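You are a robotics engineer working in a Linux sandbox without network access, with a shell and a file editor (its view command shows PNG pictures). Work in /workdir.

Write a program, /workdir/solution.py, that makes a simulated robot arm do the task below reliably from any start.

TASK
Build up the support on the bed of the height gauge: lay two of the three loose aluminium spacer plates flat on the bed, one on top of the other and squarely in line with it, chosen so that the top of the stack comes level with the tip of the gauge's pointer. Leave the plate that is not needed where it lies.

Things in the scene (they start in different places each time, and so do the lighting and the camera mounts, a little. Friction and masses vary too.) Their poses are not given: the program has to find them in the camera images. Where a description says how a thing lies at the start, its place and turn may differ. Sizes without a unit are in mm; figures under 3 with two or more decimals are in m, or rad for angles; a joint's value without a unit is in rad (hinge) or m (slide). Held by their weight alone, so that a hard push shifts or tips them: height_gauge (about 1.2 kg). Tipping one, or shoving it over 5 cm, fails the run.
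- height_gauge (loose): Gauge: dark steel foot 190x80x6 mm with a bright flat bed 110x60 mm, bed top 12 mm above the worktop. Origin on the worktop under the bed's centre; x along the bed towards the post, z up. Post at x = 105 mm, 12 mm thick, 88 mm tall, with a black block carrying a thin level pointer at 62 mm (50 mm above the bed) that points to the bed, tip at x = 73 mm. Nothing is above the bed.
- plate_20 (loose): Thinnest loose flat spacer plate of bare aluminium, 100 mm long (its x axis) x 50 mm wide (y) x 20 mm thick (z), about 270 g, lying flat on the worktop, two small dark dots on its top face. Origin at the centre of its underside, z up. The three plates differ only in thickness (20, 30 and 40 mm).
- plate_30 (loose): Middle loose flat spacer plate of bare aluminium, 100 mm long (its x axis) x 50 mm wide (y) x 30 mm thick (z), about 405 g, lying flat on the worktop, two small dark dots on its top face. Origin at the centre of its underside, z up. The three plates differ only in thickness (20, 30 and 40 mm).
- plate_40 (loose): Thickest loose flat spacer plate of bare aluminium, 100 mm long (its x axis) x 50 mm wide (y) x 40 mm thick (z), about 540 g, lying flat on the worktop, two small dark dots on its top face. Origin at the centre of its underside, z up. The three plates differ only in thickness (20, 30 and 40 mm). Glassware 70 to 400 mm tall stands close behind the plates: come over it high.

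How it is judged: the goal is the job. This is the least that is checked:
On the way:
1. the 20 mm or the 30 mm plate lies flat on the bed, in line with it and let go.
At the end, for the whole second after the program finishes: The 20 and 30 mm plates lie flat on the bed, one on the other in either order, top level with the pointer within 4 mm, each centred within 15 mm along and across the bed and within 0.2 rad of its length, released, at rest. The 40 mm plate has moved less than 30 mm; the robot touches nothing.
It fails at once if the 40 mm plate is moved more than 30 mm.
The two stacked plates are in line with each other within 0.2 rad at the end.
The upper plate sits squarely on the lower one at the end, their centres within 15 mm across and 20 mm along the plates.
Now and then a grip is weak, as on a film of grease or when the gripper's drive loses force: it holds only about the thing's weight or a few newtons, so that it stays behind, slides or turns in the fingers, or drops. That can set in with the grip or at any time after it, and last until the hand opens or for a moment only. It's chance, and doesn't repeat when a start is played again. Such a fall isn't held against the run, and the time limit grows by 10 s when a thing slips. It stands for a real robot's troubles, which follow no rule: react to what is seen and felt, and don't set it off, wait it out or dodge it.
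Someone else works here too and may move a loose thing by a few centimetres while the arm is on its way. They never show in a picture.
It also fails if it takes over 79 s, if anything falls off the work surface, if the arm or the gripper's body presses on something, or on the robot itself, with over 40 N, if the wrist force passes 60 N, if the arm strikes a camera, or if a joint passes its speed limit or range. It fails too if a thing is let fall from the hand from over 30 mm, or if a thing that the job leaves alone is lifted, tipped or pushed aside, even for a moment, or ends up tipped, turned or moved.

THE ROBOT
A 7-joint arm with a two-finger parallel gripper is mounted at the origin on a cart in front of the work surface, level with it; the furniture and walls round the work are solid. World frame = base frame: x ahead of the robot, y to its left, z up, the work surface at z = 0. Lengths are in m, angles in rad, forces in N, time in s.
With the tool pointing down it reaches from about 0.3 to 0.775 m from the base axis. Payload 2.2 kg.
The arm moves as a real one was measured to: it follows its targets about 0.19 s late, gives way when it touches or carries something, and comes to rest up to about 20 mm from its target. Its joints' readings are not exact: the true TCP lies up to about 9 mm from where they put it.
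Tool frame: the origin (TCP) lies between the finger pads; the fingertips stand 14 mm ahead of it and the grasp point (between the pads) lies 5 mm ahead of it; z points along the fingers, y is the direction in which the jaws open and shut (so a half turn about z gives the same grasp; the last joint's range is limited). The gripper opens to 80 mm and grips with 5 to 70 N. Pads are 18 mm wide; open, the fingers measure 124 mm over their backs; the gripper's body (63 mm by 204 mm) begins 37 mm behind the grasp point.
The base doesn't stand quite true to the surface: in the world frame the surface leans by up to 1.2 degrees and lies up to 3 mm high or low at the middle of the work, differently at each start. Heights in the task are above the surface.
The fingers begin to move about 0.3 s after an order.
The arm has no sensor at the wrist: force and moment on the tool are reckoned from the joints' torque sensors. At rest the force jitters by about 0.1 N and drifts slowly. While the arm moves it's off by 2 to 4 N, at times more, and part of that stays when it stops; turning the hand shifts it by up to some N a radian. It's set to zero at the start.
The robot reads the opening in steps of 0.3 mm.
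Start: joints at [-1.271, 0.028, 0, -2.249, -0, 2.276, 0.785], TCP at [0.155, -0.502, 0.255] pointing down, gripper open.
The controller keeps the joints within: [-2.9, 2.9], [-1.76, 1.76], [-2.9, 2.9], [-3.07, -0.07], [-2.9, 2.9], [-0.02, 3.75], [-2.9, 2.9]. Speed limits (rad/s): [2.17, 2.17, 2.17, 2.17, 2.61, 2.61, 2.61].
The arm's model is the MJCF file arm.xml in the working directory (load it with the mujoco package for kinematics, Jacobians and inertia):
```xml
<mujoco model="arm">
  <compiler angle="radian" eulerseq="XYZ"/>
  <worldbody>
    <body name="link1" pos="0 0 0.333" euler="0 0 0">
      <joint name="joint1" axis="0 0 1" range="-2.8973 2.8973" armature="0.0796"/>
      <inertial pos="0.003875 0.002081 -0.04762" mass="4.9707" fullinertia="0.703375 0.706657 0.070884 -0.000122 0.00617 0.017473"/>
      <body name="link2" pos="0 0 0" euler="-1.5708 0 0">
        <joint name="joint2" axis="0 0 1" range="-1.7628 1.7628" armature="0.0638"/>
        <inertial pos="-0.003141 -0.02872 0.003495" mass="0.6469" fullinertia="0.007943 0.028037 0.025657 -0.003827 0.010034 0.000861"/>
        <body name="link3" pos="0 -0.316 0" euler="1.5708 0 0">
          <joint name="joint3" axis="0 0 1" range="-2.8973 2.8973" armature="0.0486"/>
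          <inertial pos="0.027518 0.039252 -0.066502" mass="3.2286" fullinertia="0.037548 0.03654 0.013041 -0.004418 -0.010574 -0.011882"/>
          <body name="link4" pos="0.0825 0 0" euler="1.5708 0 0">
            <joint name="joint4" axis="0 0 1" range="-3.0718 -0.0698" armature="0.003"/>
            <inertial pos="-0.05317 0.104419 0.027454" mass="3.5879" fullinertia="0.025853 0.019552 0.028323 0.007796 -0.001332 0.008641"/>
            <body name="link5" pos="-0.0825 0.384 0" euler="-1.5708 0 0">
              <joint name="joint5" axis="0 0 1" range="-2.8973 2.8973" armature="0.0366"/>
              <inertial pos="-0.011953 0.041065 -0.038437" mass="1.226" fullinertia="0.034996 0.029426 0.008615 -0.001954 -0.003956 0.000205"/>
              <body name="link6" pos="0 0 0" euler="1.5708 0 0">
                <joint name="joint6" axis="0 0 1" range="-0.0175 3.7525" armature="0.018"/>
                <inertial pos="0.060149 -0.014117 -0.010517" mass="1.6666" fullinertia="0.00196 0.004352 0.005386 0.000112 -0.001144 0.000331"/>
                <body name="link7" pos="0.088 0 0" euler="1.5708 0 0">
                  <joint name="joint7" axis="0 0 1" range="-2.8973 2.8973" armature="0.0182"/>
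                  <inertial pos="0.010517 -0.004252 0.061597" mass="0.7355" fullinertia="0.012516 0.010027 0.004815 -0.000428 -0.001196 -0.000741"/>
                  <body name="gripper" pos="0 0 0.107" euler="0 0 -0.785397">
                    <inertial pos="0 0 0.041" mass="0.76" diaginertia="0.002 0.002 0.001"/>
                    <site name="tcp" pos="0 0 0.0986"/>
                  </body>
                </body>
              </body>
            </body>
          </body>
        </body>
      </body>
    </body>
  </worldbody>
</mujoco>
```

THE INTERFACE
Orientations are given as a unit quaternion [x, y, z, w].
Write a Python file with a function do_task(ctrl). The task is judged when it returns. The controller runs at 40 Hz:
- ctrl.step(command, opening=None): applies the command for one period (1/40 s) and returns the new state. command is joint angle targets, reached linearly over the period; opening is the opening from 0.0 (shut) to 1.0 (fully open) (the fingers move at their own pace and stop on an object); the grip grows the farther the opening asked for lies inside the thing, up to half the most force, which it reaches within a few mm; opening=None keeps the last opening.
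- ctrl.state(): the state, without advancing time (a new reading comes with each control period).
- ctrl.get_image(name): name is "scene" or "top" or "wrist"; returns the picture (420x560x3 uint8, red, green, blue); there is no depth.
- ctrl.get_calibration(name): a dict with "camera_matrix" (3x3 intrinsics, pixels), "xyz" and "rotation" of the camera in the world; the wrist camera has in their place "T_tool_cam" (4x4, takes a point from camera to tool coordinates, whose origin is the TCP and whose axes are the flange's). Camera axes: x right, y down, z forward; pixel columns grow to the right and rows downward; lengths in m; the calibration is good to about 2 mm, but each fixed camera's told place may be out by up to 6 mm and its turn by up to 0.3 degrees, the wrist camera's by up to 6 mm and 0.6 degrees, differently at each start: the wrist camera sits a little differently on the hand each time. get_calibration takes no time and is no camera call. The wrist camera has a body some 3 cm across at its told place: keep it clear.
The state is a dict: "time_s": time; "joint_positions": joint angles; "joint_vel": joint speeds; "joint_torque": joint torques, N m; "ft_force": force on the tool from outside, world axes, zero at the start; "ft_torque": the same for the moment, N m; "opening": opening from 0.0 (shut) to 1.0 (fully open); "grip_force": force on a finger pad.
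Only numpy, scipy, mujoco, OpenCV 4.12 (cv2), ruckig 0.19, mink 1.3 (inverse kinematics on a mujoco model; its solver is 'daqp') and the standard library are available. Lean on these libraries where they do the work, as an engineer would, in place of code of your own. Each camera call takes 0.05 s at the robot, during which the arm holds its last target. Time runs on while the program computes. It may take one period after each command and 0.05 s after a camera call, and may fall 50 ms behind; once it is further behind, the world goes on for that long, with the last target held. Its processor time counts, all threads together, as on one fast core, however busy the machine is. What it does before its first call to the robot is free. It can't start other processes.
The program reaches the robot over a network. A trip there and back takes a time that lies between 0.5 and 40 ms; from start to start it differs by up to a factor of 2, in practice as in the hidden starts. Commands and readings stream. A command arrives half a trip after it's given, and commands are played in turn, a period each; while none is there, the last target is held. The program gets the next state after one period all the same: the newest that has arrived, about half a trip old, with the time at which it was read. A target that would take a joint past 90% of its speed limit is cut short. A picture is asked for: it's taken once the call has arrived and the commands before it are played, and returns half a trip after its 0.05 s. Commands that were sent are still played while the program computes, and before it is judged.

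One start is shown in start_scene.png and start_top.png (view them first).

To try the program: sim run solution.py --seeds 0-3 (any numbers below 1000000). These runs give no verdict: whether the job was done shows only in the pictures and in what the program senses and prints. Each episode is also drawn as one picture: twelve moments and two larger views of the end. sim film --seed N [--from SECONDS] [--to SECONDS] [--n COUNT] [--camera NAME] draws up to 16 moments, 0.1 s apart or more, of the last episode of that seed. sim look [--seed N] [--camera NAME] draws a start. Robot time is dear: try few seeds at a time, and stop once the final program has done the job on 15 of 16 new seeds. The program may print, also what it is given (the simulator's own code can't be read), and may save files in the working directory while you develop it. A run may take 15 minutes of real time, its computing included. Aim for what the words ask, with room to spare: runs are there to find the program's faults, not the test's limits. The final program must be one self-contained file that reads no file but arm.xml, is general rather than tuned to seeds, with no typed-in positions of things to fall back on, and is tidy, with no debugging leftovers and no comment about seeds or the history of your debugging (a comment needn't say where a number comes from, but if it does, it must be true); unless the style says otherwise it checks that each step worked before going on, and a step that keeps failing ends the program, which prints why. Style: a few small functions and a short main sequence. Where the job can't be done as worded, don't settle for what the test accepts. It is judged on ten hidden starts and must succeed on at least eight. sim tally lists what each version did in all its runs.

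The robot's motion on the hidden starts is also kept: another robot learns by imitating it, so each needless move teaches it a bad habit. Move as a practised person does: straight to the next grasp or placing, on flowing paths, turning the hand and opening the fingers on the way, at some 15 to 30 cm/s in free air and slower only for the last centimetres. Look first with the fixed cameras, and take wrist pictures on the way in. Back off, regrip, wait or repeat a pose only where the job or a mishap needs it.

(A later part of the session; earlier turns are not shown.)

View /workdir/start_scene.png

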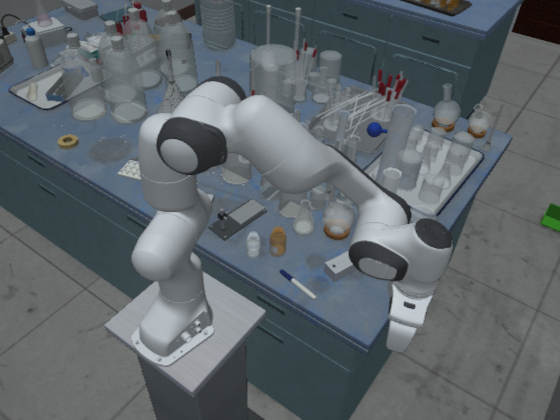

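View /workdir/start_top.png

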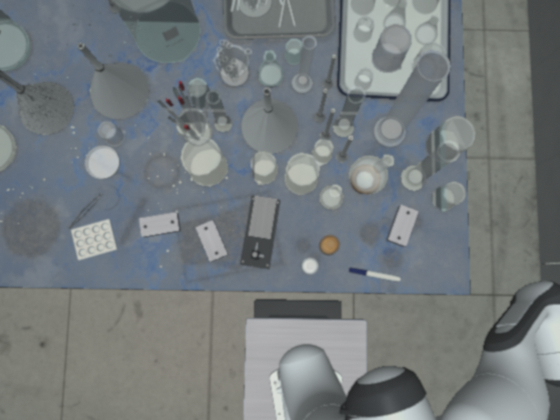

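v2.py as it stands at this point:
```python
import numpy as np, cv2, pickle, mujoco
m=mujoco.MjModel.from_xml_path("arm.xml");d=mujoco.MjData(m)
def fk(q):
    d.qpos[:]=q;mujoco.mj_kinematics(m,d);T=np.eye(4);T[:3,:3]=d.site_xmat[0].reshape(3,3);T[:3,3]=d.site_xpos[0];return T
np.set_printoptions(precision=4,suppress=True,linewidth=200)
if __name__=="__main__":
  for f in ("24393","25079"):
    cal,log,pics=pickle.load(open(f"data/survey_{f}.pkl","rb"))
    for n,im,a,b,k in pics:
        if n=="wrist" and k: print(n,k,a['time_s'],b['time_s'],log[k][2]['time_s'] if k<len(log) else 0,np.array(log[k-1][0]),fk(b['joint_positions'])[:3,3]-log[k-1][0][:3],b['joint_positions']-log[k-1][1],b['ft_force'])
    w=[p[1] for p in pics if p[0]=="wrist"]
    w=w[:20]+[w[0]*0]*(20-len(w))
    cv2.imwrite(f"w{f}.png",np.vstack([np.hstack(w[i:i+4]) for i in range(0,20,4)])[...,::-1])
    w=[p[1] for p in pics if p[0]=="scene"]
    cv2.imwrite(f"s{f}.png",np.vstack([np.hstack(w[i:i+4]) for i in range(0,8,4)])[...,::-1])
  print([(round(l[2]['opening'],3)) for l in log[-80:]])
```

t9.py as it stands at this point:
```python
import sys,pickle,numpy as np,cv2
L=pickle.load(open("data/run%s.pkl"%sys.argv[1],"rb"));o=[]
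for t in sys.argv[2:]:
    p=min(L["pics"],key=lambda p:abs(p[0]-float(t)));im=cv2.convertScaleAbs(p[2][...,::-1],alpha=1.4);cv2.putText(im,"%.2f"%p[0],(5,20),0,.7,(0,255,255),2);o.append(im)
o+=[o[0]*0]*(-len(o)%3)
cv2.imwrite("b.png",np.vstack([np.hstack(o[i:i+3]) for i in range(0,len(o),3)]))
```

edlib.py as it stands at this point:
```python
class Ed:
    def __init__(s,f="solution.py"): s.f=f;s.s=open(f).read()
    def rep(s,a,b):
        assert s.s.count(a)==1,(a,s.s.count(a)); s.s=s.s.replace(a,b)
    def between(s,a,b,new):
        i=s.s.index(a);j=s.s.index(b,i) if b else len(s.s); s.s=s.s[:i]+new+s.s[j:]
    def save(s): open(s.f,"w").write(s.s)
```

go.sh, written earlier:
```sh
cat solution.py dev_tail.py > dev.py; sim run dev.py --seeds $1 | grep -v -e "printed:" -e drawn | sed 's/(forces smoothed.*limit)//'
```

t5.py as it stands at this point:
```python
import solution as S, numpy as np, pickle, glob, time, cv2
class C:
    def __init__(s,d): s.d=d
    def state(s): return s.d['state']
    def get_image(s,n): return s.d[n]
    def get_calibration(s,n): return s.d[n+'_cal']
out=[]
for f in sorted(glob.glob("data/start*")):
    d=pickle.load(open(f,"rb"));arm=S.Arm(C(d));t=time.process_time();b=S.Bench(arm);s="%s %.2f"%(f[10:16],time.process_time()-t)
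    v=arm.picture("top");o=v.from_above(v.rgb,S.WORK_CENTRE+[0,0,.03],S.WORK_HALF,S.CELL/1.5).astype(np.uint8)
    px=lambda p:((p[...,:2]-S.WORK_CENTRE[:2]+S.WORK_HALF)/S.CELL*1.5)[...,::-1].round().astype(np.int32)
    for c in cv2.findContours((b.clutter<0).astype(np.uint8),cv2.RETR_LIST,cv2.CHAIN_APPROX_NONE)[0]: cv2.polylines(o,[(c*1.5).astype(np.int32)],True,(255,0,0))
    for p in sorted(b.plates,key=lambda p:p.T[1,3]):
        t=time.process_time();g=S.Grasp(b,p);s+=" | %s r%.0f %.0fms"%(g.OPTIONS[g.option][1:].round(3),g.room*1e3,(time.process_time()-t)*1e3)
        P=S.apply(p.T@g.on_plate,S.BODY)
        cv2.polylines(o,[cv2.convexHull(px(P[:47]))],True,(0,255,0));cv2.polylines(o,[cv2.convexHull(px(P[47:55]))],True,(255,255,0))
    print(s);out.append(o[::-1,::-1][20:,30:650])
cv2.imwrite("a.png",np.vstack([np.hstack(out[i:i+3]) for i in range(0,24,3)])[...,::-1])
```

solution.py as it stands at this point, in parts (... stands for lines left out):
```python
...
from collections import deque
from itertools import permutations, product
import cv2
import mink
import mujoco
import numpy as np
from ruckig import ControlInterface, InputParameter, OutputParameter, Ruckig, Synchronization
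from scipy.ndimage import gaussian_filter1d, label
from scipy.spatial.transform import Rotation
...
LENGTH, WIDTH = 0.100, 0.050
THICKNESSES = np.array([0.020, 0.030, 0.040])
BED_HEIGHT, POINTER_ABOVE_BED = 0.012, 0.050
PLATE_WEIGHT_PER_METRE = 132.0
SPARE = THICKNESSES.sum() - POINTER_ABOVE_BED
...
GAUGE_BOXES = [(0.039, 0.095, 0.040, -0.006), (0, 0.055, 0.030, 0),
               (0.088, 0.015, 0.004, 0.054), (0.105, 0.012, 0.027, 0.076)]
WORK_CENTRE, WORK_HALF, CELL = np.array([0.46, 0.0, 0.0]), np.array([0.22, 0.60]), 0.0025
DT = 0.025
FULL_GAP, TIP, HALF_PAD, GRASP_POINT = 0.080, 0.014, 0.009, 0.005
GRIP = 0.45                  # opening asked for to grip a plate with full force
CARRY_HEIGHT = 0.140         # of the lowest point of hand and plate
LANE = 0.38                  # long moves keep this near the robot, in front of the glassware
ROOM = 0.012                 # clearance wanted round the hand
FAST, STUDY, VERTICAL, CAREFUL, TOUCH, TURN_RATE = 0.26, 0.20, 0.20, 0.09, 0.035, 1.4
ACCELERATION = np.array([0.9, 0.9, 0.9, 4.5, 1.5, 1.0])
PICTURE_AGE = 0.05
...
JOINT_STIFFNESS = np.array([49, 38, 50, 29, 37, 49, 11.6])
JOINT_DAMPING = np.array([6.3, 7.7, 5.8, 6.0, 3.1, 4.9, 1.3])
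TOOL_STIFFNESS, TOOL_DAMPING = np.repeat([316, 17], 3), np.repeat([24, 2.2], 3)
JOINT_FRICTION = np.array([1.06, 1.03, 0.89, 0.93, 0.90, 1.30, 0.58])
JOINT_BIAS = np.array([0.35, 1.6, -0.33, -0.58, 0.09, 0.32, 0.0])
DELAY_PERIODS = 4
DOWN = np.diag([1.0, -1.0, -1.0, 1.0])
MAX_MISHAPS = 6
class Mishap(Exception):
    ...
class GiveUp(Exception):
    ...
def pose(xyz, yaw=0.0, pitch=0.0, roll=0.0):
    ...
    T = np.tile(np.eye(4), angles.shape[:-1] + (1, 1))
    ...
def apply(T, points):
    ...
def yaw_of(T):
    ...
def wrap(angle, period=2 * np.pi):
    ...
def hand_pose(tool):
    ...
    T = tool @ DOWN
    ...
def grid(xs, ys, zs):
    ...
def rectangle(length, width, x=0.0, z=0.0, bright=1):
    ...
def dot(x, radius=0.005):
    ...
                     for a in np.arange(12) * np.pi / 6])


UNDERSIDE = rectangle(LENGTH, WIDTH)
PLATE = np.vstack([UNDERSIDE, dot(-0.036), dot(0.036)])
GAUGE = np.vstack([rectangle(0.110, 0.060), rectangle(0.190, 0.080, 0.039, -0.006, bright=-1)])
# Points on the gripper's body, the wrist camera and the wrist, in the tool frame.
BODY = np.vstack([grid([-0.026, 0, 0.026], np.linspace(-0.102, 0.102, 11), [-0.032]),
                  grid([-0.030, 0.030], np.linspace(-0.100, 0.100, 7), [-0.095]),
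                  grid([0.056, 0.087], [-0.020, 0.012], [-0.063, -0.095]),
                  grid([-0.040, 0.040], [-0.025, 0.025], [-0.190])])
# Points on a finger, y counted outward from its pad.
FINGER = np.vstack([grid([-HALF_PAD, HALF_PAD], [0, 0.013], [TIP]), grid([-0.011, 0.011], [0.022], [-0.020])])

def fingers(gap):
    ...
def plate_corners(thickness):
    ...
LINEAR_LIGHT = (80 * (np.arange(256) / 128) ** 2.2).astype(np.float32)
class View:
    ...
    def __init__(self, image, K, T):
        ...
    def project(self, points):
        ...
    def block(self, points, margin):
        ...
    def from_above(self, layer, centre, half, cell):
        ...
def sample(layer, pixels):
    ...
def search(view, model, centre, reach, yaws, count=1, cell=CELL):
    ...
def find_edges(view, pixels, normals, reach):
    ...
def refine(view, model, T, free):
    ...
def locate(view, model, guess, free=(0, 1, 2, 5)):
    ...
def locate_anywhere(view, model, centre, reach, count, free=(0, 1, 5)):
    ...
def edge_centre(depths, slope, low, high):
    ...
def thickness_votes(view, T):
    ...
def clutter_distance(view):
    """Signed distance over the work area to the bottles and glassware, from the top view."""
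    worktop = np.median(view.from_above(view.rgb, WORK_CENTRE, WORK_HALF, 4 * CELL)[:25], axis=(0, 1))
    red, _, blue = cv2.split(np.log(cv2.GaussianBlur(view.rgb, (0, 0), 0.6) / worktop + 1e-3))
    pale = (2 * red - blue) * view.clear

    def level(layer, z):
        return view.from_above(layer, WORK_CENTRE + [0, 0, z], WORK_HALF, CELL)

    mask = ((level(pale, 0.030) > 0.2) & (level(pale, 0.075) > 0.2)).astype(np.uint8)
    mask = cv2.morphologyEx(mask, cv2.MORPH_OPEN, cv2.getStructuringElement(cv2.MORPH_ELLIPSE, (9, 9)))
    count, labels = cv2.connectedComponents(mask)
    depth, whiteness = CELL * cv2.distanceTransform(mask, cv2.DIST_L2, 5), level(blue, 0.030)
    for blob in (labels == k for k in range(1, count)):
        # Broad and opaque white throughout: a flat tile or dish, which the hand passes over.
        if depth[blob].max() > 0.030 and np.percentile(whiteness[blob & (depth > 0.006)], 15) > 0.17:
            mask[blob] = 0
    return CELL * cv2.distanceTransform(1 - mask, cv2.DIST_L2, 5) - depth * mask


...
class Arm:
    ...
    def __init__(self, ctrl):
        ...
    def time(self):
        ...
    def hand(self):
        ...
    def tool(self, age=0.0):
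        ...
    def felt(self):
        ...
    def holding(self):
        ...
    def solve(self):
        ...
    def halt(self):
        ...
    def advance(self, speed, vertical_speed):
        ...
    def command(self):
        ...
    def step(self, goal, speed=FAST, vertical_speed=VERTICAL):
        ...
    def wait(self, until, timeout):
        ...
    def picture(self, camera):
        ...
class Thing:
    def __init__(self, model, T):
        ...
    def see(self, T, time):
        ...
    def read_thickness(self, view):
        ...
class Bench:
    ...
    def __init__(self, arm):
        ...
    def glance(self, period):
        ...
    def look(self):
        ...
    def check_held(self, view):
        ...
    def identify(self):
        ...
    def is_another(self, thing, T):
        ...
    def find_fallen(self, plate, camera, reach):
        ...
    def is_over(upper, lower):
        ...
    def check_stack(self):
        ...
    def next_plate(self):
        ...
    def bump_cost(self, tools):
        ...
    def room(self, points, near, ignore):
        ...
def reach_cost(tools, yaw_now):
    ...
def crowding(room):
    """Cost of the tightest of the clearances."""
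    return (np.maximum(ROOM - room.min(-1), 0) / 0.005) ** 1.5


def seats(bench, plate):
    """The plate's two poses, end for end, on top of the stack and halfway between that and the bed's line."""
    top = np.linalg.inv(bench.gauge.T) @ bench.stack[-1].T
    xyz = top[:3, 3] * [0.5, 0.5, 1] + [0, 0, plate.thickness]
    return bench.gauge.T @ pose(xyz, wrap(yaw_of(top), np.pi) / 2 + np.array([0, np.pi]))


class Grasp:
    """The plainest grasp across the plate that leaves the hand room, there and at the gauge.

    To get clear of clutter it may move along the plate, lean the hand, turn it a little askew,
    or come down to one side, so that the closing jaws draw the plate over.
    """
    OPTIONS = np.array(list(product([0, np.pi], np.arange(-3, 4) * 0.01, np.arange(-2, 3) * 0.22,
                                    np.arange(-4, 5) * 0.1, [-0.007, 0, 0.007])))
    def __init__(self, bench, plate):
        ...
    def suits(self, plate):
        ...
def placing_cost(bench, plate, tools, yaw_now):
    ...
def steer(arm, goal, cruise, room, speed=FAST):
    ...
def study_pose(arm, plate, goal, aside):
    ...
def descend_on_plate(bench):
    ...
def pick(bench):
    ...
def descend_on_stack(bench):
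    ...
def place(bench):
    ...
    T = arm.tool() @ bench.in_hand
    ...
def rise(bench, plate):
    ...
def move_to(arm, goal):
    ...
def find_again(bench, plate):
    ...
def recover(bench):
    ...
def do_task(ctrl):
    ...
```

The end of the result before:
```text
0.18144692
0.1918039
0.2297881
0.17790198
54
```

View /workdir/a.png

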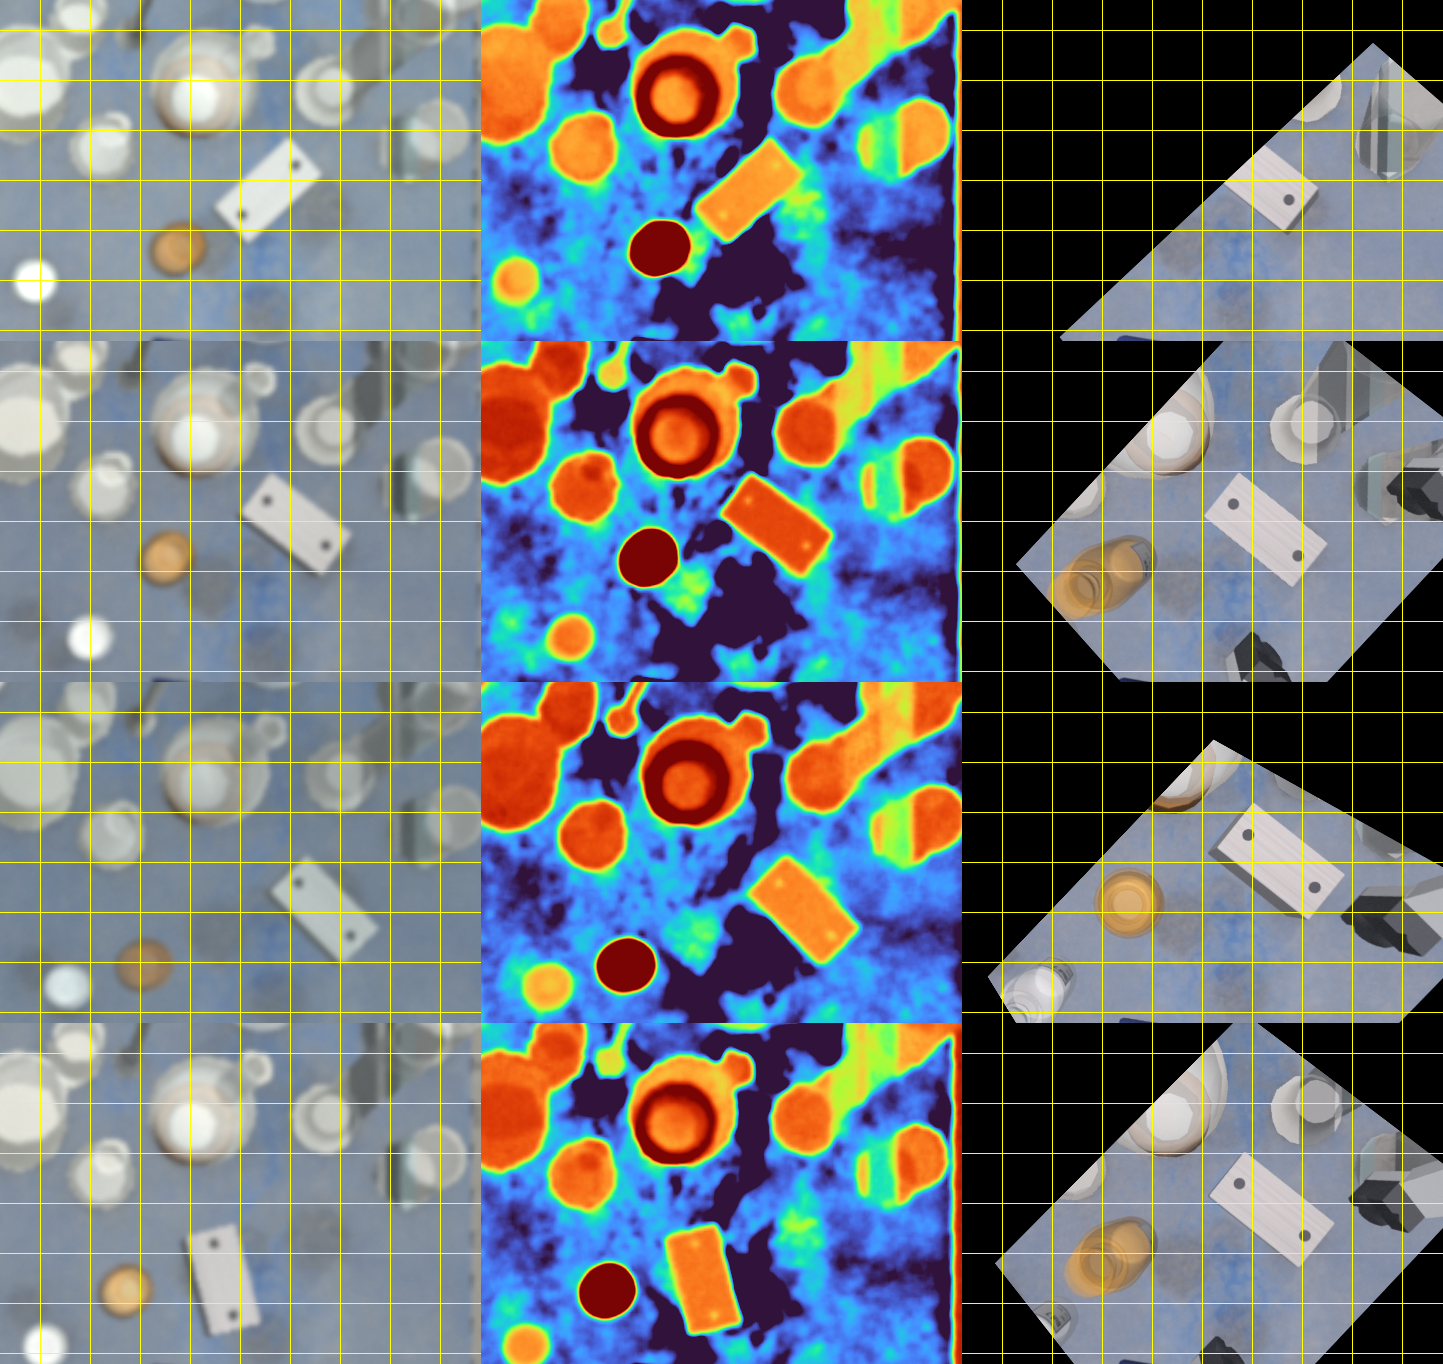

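```bash
cd /workdir; bash go.sh 9; cat > t12.py <<'E'
import pickle,sys,numpy as np,solution as S
from v2 import fk
L=pickle.load(open("data/run259733.pkl","rb"));print("\n".join(L["ev"][-6:]))
for s in L["steps"][-60:][::3]+L["steps"][-8:]:
    st=s[3];print("%.2f"%s[0],S.hand_pose(fk(st['joint_positions'])),st['ft_force'].round(1),st['ft_torque'].round(2))
E
python t12.py; python t9.py 259733 2.0 2.4 2.8 3.2 3.5
```

View /workdir/b.png

```text
seed 9: stopped at 3.69 s: the arm or the gripper's body pressed on something with over 40 N (gripper body/arm wrist3 on glass_heap_c1) (3.69 s, 0.07 s of it while the program computed)
  peaks : {'wrist_N': 9.61, 'joint_speed': 0.78}
      0.1 grasp a t30 [ 0.   -0.01 -0.22 -0.1   0.  ] room 5 cpu 20
      0.7 grasp a t30 [ 0.   -0.01 -0.22  0.    0.  ] room 2 cpu 28
    3.6 s: the hand bumped into something on its way to a plate
      final: [] [[0.0, 14.9, 0.8], [0.0, 0.0, 0.0], [0.0, 0.0, 0.0]]
      log 259733
1 run
1.28 z198 | a 444.1 -256.0 29.5 y0.91 [ 0. 11.  0.]
1.66 z180 | a 443.8 -258.5 33.3 y0.90 [ 0.  14.9  0.8]
2.03 z161 | a 443.6 -259.7 34.5 y0.90 [ 0.  14.9  0.8]
2.41 z153 | a 444.3 -259.7 35.1 y0.90 [ 0.  14.9  0.8]
2.79 z110 | a 444.5 -258.7 35.2 y0.90 [ 0.  14.9  0.8]
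3.17 z76 | a 444.4 -258.2 34.7 y0.90 [ 0.  14.9  0.8]
1.98 [ 0.3677 -0.322   0.1657 -0.1325 -0.2227 -0.0065] [-2.7  2.7 -1. ] [-0.04  0.26 -0.01]
2.11 [ 0.3816 -0.3129  0.1599  0.0443 -0.2248 -0.0045] [-1.8  2.9 -0.2] [0.04 0.25 0.02]
2.18 [ 0.3885 -0.3082  0.157   0.1422 -0.2233 -0.0049] [-3.   1.8 -0.7] [-0.14  0.33 -0.08]
2.26 [ 0.3956 -0.3023  0.1553  0.2578 -0.2222 -0.0036] [-3.1  3.3 -0.7] [-0.16  0.27 -0.2 ]
2.33 [ 0.4029 -0.2965  0.1544  0.3698 -0.222  -0.0022] [-3.6  3.7 -0.4] [-0.22  0.26 -0.25]
2.46 [ 0.4149 -0.2867  0.1518  0.5362 -0.2243  0.001 ] [-3.9  4.2  0.5] [-0.19  0.14 -0.28]
2.53 [ 0.4213 -0.2817  0.1459  0.611  -0.2254  0.0021] [-4.9  2.6  1.9] [-0.26  0.28 -0.28]
2.61 [ 0.4276 -0.276   0.1351  0.6908 -0.2256  0.0039] [-4.3  2.6 -0. ] [-0.2   0.2  -0.22]
2.68 [ 0.4334 -0.2714  0.1231  0.758  -0.2249  0.0025] [-3.6  4.5 -0.2] [-0.25  0.22 -0.41]
2.82 [ 0.4376 -0.2679  0.1076  0.8465 -0.2237  0.002 ] [-3.4  4.   0.6] [-0.31  0.24 -0.43]
2.89 [ 0.4378 -0.2675  0.1009  0.8753 -0.2241  0.0036] [-4.   4.3  1.3] [-0.37  0.32 -0.52]
2.97 [ 0.438  -0.2674  0.0946  0.8903 -0.2236  0.0031] [-4.5  3.3  0.3] [-0.32  0.2  -0.43]
3.04 [ 0.438  -0.2673  0.0882  0.8958 -0.223   0.0024] [-4.1  3.4  0.7] [-0.35  0.24 -0.44]
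3.12 [ 0.438  -0.267   0.0817  0.9006 -0.2227  0.001 ] [-3.8  3.5  0.3] [-0.34  0.2  -0.42]
3.24 [ 0.438  -0.2668  0.0709  0.9016 -0.2219  0.0004] [-4.3  4.3 -0.5] [-0.36  0.17 -0.53]
3.32 [ 0.4379 -0.2671  0.0649  0.9009 -0.2212 -0.0003] [-5.3  3.  -0.7] [-0.36  0.09 -0.48]
3.39 [ 0.4378 -0.2672  0.0585  0.8998 -0.2203 -0.0009] [-4.3  2.   0.4] [-0.35  0.24 -0.36]
3.47 [ 0.4376 -0.2673  0.0517  0.8986 -0.2198 -0.0011] [-4.4  2.8 -0.9] [-0.37  0.18 -0.44]
3.54 [ 0.4375 -0.2674  0.046   0.8975 -0.2194 -0.0015] [-3.7  3.   0.5] [-0.41  0.33 -0.44]
3.62 [ 0.4376 -0.2676  0.0422  0.8974 -0.219  -0.0029] [-14.8  10.2  15.7] [-0.12  0.7  -0.17]
3.49 [ 0.4375 -0.2674  0.0497  0.8982 -0.2196 -0.0012] [-4.   2.7 -0.2] [-0.38  0.26 -0.41]
3.52 [ 0.4375 -0.2674  0.0477  0.8979 -0.2195 -0.0014] [-3.5  3.2  0.3] [-0.4   0.31 -0.46]
3.54 [ 0.4375 -0.2674  0.046   0.8975 -0.2194 -0.0015] [-3.7  3.   0.5] [-0.41  0.33 -0.44]
3.57 [ 0.4375 -0.2675  0.0445  0.8971 -0.2194 -0.0016] [-4.2  3.2  0.2] [-0.41  0.29 -0.49]
3.59 [ 0.4375 -0.2675  0.0432  0.8967 -0.2193 -0.0016] [-4.2  3.1  0.3] [-0.42  0.3  -0.48]
3.62 [ 0.4376 -0.2676  0.0422  0.8974 -0.219  -0.0029] [-14.8  10.2  15.7] [-0.12  0.7  -0.17]
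3.64 [ 0.4376 -0.2678  0.0419  0.899  -0.2184 -0.0052] [-9.5  7.3  7.1] [-0.23  0.58 -0.31]
3.67 [ 0.4376 -0.2679  0.0419  0.8996 -0.2181 -0.0057] [-9.8  7.3  6.4] [-0.17  0.71 -0.34]
```

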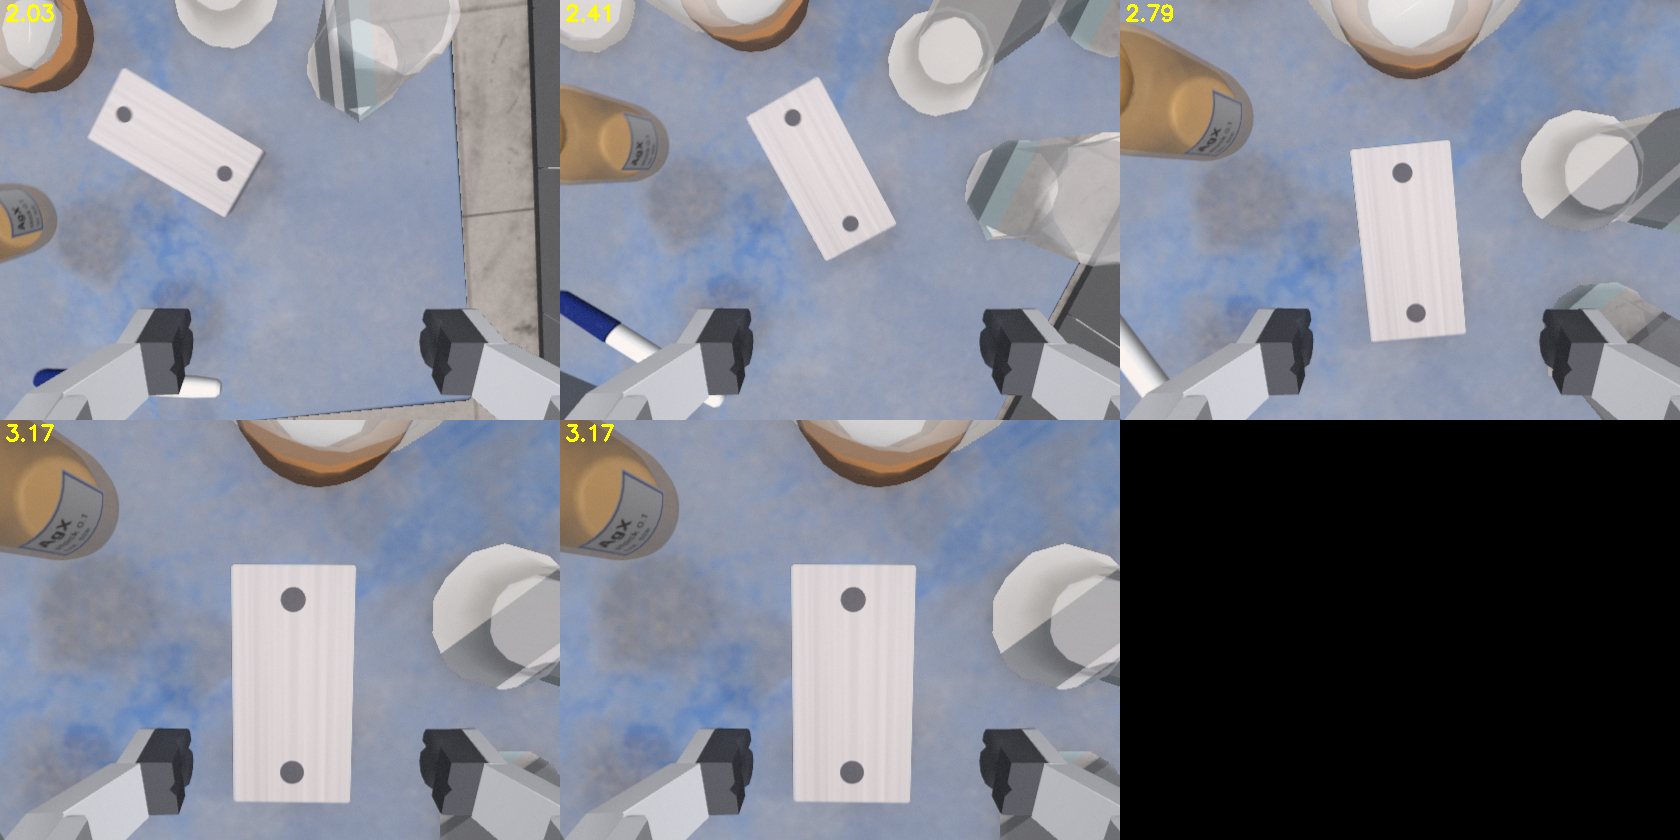

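```bash
cd /workdir; cat > t13.py <<'E'
import pickle,glob,numpy as np,solution as S,mujoco
from v2 import fk,m,d
def show(states):
    F=np.array([s['ft_force'] for s in states]);k=np.linalg.norm(F[1:]-F[:-1],axis=1).argmax()+1
    for j in range(k,min(k+4,len(F))):
        a,b=states[k-2],states[j];f=b['ft_force']-a['ft_force'];t=b['ft_torque']-a['ft_torque']
        print("  ",fk(b['joint_positions'])[:3,3],"F",f.round(1),"T",t.round(2),"r",np.cross(f,t)/(f@f),"dq",(b['joint_torque']-a['joint_torque']).round(2))
for f in glob.glob("data/probe*"): print(f);show([l[-1] for l in pickle.load(open(f,"rb"))[1]])
for r in ("244920","259733"):
    print(r);st=[s[3] for s in pickle.load(open("data/run%s.pkl"%r,"rb"))["steps"]];show(st)
fk(st[-1]['joint_positions']);print(st[-1]['joint_positions']);print(d.xpos)
E
python t13.py
```

```text
data/probe_25079.pkl
   [ 0.4308 -0.2267  0.0685] F [-14.8  -3.1  23.2] T [1.   0.6  0.67] r [-0.0207  0.0431 -0.0075] dq [ 0.03  0.48  0.05 -0.19 -0.04 -0.29  0.  ]
   [ 0.4324 -0.2284  0.0684] F [-3.9 -1.6  5.2] T [0.02 0.21 0.06] r [-0.0263  0.0084 -0.0172] dq [ 0.45  2.04  0.44 -0.74 -0.12 -0.25  0.02]
   [ 0.4325 -0.2284  0.0684] F [-4.  -1.3  5.2] T [0.01 0.2  0.04] r [-0.0248  0.0048 -0.018 ] dq [ 0.35  2.07  0.38 -0.66 -0.14 -0.19 -0.05]
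   [ 0.4325 -0.2285  0.0684] F [-4.3 -1.1  5.1] T [-0.01  0.21  0.03] r [-0.0242  0.0015 -0.0203] dq [ 0.31  1.98  0.35 -0.52 -0.14 -0.15 -0.07]
data/probe_24492.pkl
   [ 0.374  -0.1802  0.0604] F [-6.6 -1.5 54.3] T [5.13 1.92 0.2 ] r [-0.0349  0.0935 -0.0016] dq [ 0.18 -0.11  0.17 -0.1  -0.11  0.03 -0.01]
   [ 0.3757 -0.1809  0.0609] F [-1.7 -0.5  7.2] T [0.75 0.57 0.04] r [-0.0759  0.0998 -0.0108] dq [ 0.26  1.94  0.33 -0.89 -0.1   0.15  0.07]
   [ 0.3757 -0.1809  0.0609] F [-1.8 -0.4  7.4] T [0.76 0.56 0.06] r [-0.0724  0.0989 -0.0117] dq [ 0.28  1.94  0.25 -0.84 -0.03  0.19  0.07]
   [ 0.3757 -0.1809  0.0609] F [-1.8 -0.4  7.1] T [0.76 0.54 0.06] r [-0.0718  0.1019 -0.0117] dq [ 0.29  1.9   0.31 -0.82 -0.04  0.19  0.08]
244920
   [0.4087 0.3923 0.0601] F [-7.8 -8.6 38.8] T [-1.64  1.95  0.04] r [-0.0464 -0.0387 -0.0179] dq [ 0.34  1.52  0.39 -1.56 -0.05 -0.69 -0.04]
   [0.4096 0.3931 0.0604] F [1.3 0.2 1.2] T [ 0.18 -0.12 -0.06] r [ 0.0425  0.0937 -0.0632] dq [ 0.3   1.17  0.37 -1.56 -0.08 -0.59 -0.01]
   [0.4102 0.3937 0.0604] F [-1.2 -0.9  7.8] T [-0.45  0.32  0.02] r [-0.0401 -0.0558 -0.0123] dq [-0.32  0.45 -0.18 -1.17  0.03 -0.24  0.02]
   [0.4108 0.3941 0.0605] F [-0.8 -0.3  3. ] T [-0.11  0.15 -0.03] r [-0.0448 -0.0348 -0.0151] dq [-0.2  -0.35 -0.06 -0.58 -0.1  -0.14 -0.04]
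259733
   [ 0.4376 -0.2676  0.0422] F [-10.6   7.   15.6] T [0.29 0.41 0.32] r [-0.0103  0.0194 -0.0158] dq [-0.3   1.45 -0.31 -0.57  0.16 -0.58  0.18]
   [ 0.4376 -0.2678  0.0419] F [-5.3  4.1  7. ] T [0.17 0.29 0.18] r [-0.014   0.0229 -0.0242] dq [-0.34  2.11 -0.33 -0.53  0.11 -0.34  0.16]
   [ 0.4376 -0.2679  0.0419] F [-5.6  4.1  6.3] T [0.24 0.42 0.15] r [-0.0234  0.0263 -0.0381] dq [-0.24  2.36 -0.22 -0.67  0.02 -0.1   0.07]
[-0.9084  0.4866  0.3169 -2.3334  0.219   2.8072 -0.9477]
[[ 0.      0.      0.    ]
 [ 0.      0.      0.333 ]
 [ 0.      0.      0.333 ]
 [ 0.0909 -0.1165  0.6123]
 [ 0.1538 -0.1554  0.5757]
 [ 0.3497 -0.237   0.2452]
 [ 0.3497 -0.237   0.2452]
 [ 0.409  -0.302   0.2426]
 [ 0.4239 -0.2842  0.1382]]
```

```bash
cd /workdir; cat > ed7.py <<'E'
from edlib import Ed
e=Ed()
e.rep("    pale = (2 * red - blue) * view.clear\n","    pale, grey = (2 * red - blue) * view.clear, (red - blue) * view.clear\n")
e.rep("    mask = ((level(pale, 0.030) > 0.2) & (level(pale, 0.075) > 0.2)).astype(np.uint8)\n","""    # Under a standing thing, the sight line meets its wall low down and its pale rim or shoulder higher up.
    walls = (level(pale, 0.025) > 0.2) | (level(grey, 0.025) > 0.045)
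    mask = (walls & ((level(pale, 0.065) > 0.2) | (level(pale, 0.090) > 0.2))).astype(np.uint8)
""")
e.rep("np.arange(-4, 5) * 0.1,","np.arange(-5, 6) * 0.1,")
e.rep("(np.maximum(ROOM - room.min(-1), 0) / 0.005) ** 1.5","(np.maximum(ROOM - room.min(-1), 0) / 0.004) ** 2")
e.rep("grid([-0.026, 0, 0.026]","grid([-0.024, 0, 0.024]")
e.save()
E
python ed7.py; cat >> t5.py <<'E'
rng=np.random.default_rng(0);R=[]
for f in sorted(glob.glob("data/start*")):
    d=pickle.load(open(f,"rb"));b=S.Bench(S.Arm(C(d)))
    for p in b.plates:
        T=p.T
        for k in range(3):
            a=rng.uniform(0,7);p.T=T.copy();p.T[:2,3]+=.025*np.array([np.cos(a),np.sin(a)])
            if b.room(S.apply(p.T,S.UNDERSIDE[:,:3]-[0,0,.028]),p,p).min()>.003: R.append(S.Grasp(b,p).room*1e3)
        p.T=T
print(len(R),np.sort(R)[:25].round())
E
OMP_NUM_THREADS=1 python t5.py
```

View /workdir/a.png

```text
0.pkl 0.25 | [-0.03  0.    0.5   0.  ] r8 61ms | [-0.01 -0.22  0.    0.  ] r15 26ms | [-0.01  0.    0.    0.  ] r27 24ms
1.pkl 0.39 | [0.    0.    0.1   0.007] r11 25ms | [0. 0. 0. 0.] r16 26ms | [0. 0. 0. 0.] r32 25ms
2.pkl 0.16 | [ 0.   -0.22  0.    0.  ] r24 23ms | [ 0.   -0.22  0.    0.  ] r33 25ms | [0.01 0.   0.   0.  ] r43 25ms
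217868 0.18 | [0. 0. 0. 0.] r25 25ms | [0. 0. 0. 0.] r20 29ms | [0. 0. 0. 0.] r38 41ms
233165 0.40 | [-0.02 -0.22 -0.1   0.  ] r26 31ms | [-0.02 -0.22 -0.1   0.  ] r28 37ms | [-0.02 -0.22 -0.1   0.  ] r24 35ms
233376 0.22 | [ 0.01  0.   -0.1   0.  ] r15 27ms | [0. 0. 0. 0.] r37 26ms | [0.01 0.   0.   0.  ] r13 26ms
235524 0.17 | [ 0.     0.    -0.2    0.007] r9 26ms | [-0.01  0.    0.1   0.  ] r15 25ms | [-0.01  0.    0.    0.  ] r12 25ms
236497 0.16 | [-0.01 -0.22 -0.1   0.  ] r37 24ms | [-0.01 -0.22 -0.1   0.  ] r51 26ms | [-0.01 -0.22 -0.1   0.  ] r59 25ms
244417 0.17 | [-0.01  -0.22  -0.1   -0.007] r10 32ms | [0. 0. 0. 0.] r12 26ms | [0.    0.    0.    0.007] r9 25ms
244920 0.16 | [-0.02 -0.22  0.2   0.  ] r9 30ms | [0.    0.    0.    0.007] r9 25ms | [0. 0. 0. 0.] r13 26ms
246320 0.17 | [-0.01  0.    0.    0.  ] r15 27ms | [-0.02  -0.22   0.1    0.007] r8 37ms | [-0.01  0.    0.    0.  ] r23 27ms
254266 0.17 | [0. 0. 0. 0.] r10 25ms | [0. 0. 0. 0.] r36 29ms | [0. 0. 0. 0.] r10 25ms
259733 0.18 | [-0.02   0.     0.    -0.007] r-5 69ms | [0. 0. 0. 0.] r35 36ms | [-0.01 -0.22  0.    0.  ] r18 36ms
259820 0.19 | [ 0.02   0.    -0.1   -0.007] r8 44ms | [-0.01  -0.22  -0.2   -0.007] r9 44ms | [-0.01  0.    0.    0.  ] r12 43ms
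260701 0.25 | [0. 0. 0. 0.] r46 40ms | [0. 0. 0. 0.] r23 39ms | [0. 0. 0. 0.] r33 39ms
277131 0.20 | [-0.03 -0.22  0.3   0.  ] r12 70ms | [ 0.   -0.22  0.    0.  ] r10 43ms | [-0.01  0.    0.    0.  ] r15 47ms
283204 0.29 | [ 0.     0.     0.1   -0.007] r9 50ms | [ 0.    -0.22  -0.2   -0.007] r7 61ms | [0. 0. 0. 0.] r42 49ms
286257 0.30 | [0. 0. 0. 0.] r45 49ms | [0. 0. 0. 0.] r71 44ms | [-0.01  0.   -0.1   0.  ] r11 52ms
293940 0.23 | [ 0.     0.     0.    -0.007] r11 42ms | [0. 0. 0. 0.] r25 47ms | [0. 0. 0. 0.] r45 49ms
3.pkl 0.32 | [0. 0. 0. 0.] r29 49ms | [0. 0. 0. 0.] r18 28ms | [-0.01 -0.22  0.1   0.  ] r11 26ms
4.pkl 0.16 | [-0.01  0.    0.1   0.  ] r38 25ms | [-0.01  0.    0.1   0.  ] r13 25ms | [-0.01  0.    0.1   0.  ] r50 24ms
5.pkl 0.20 | [-0.02 -0.22  0.2   0.  ] r7 34ms | [0. 0. 0. 0.] r12 26ms | [0. 0. 0. 0.] r14 26ms
6.pkl 0.16 | [0.    0.    0.    0.007] r15 27ms | [ 0.   -0.22  0.    0.  ] r10 26ms | [0. 0. 0. 0.] r27 25ms
7.pkl 0.17 | [-0.01  0.   -0.1   0.  ] r11 25ms | [-0.01 -0.22 -0.5   0.  ] r9 47ms | [-0.03 -0.22  0.2   0.  ] r9 47ms
215 [-8. -8. -8. -8. -8. -5. -5. -5. -3. -3. -2. -2. -2.  2.  2.  2.  2.  2.
  2.  3.  5.  5.  5.  5.  6.]
```

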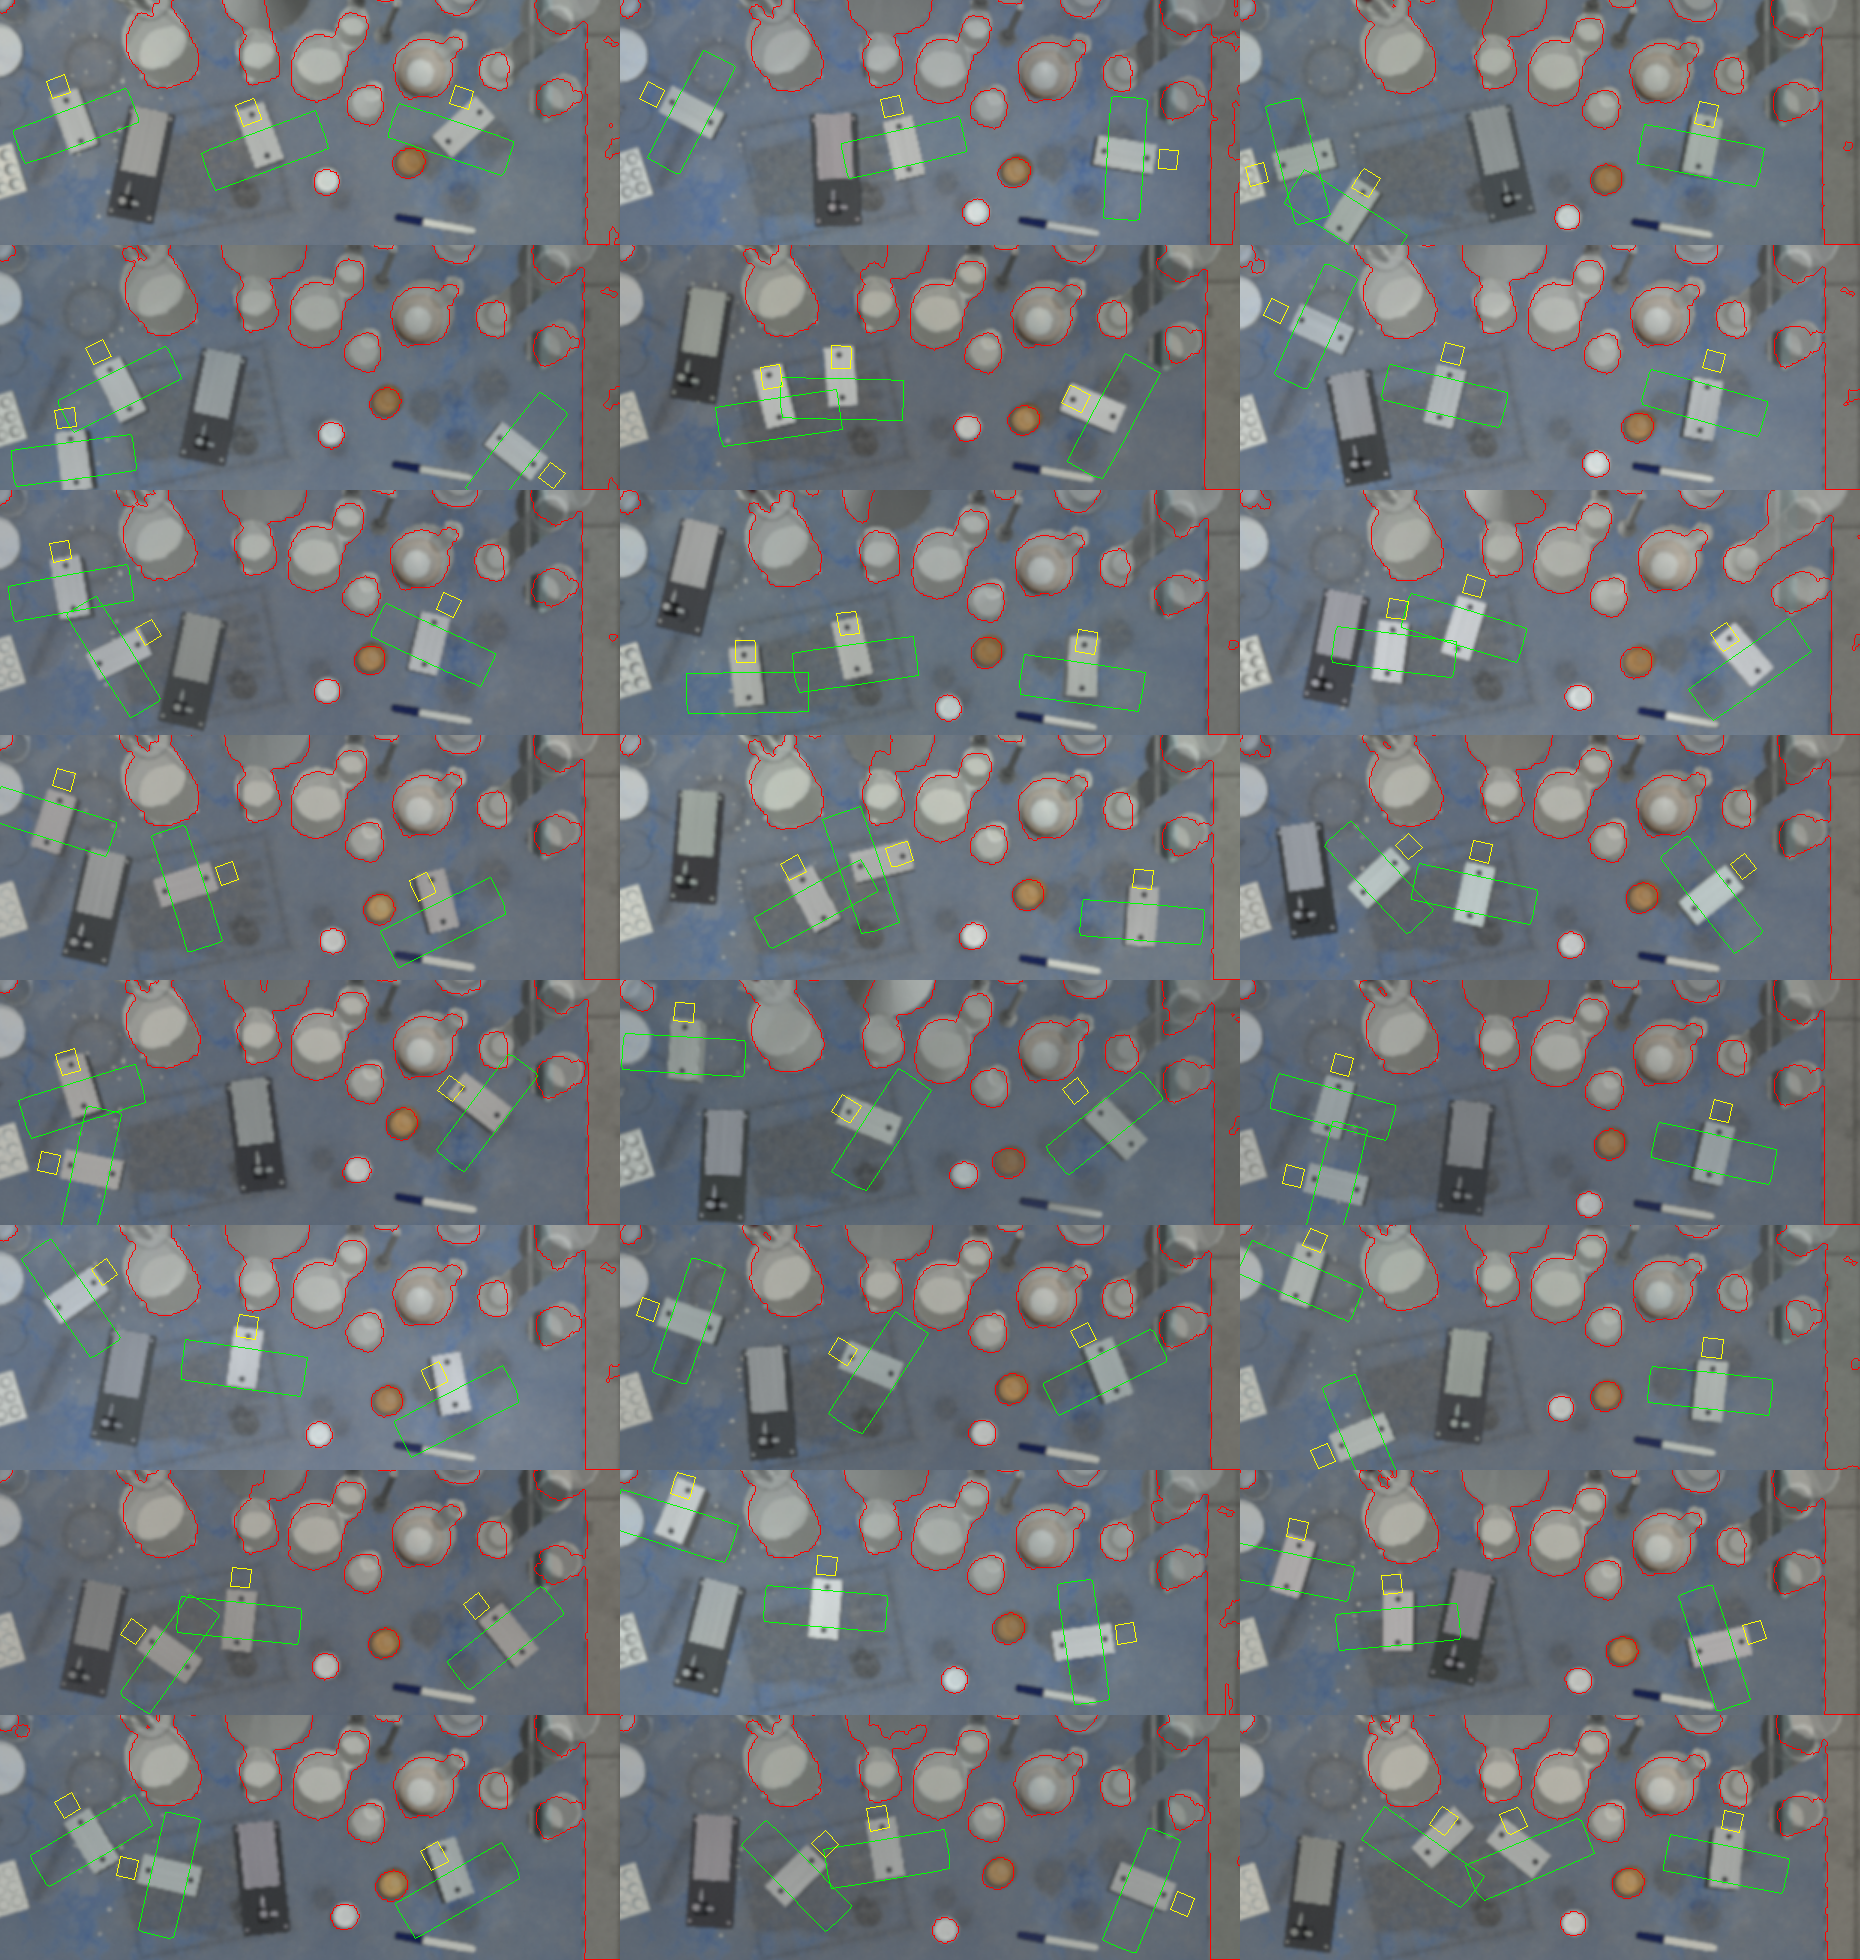

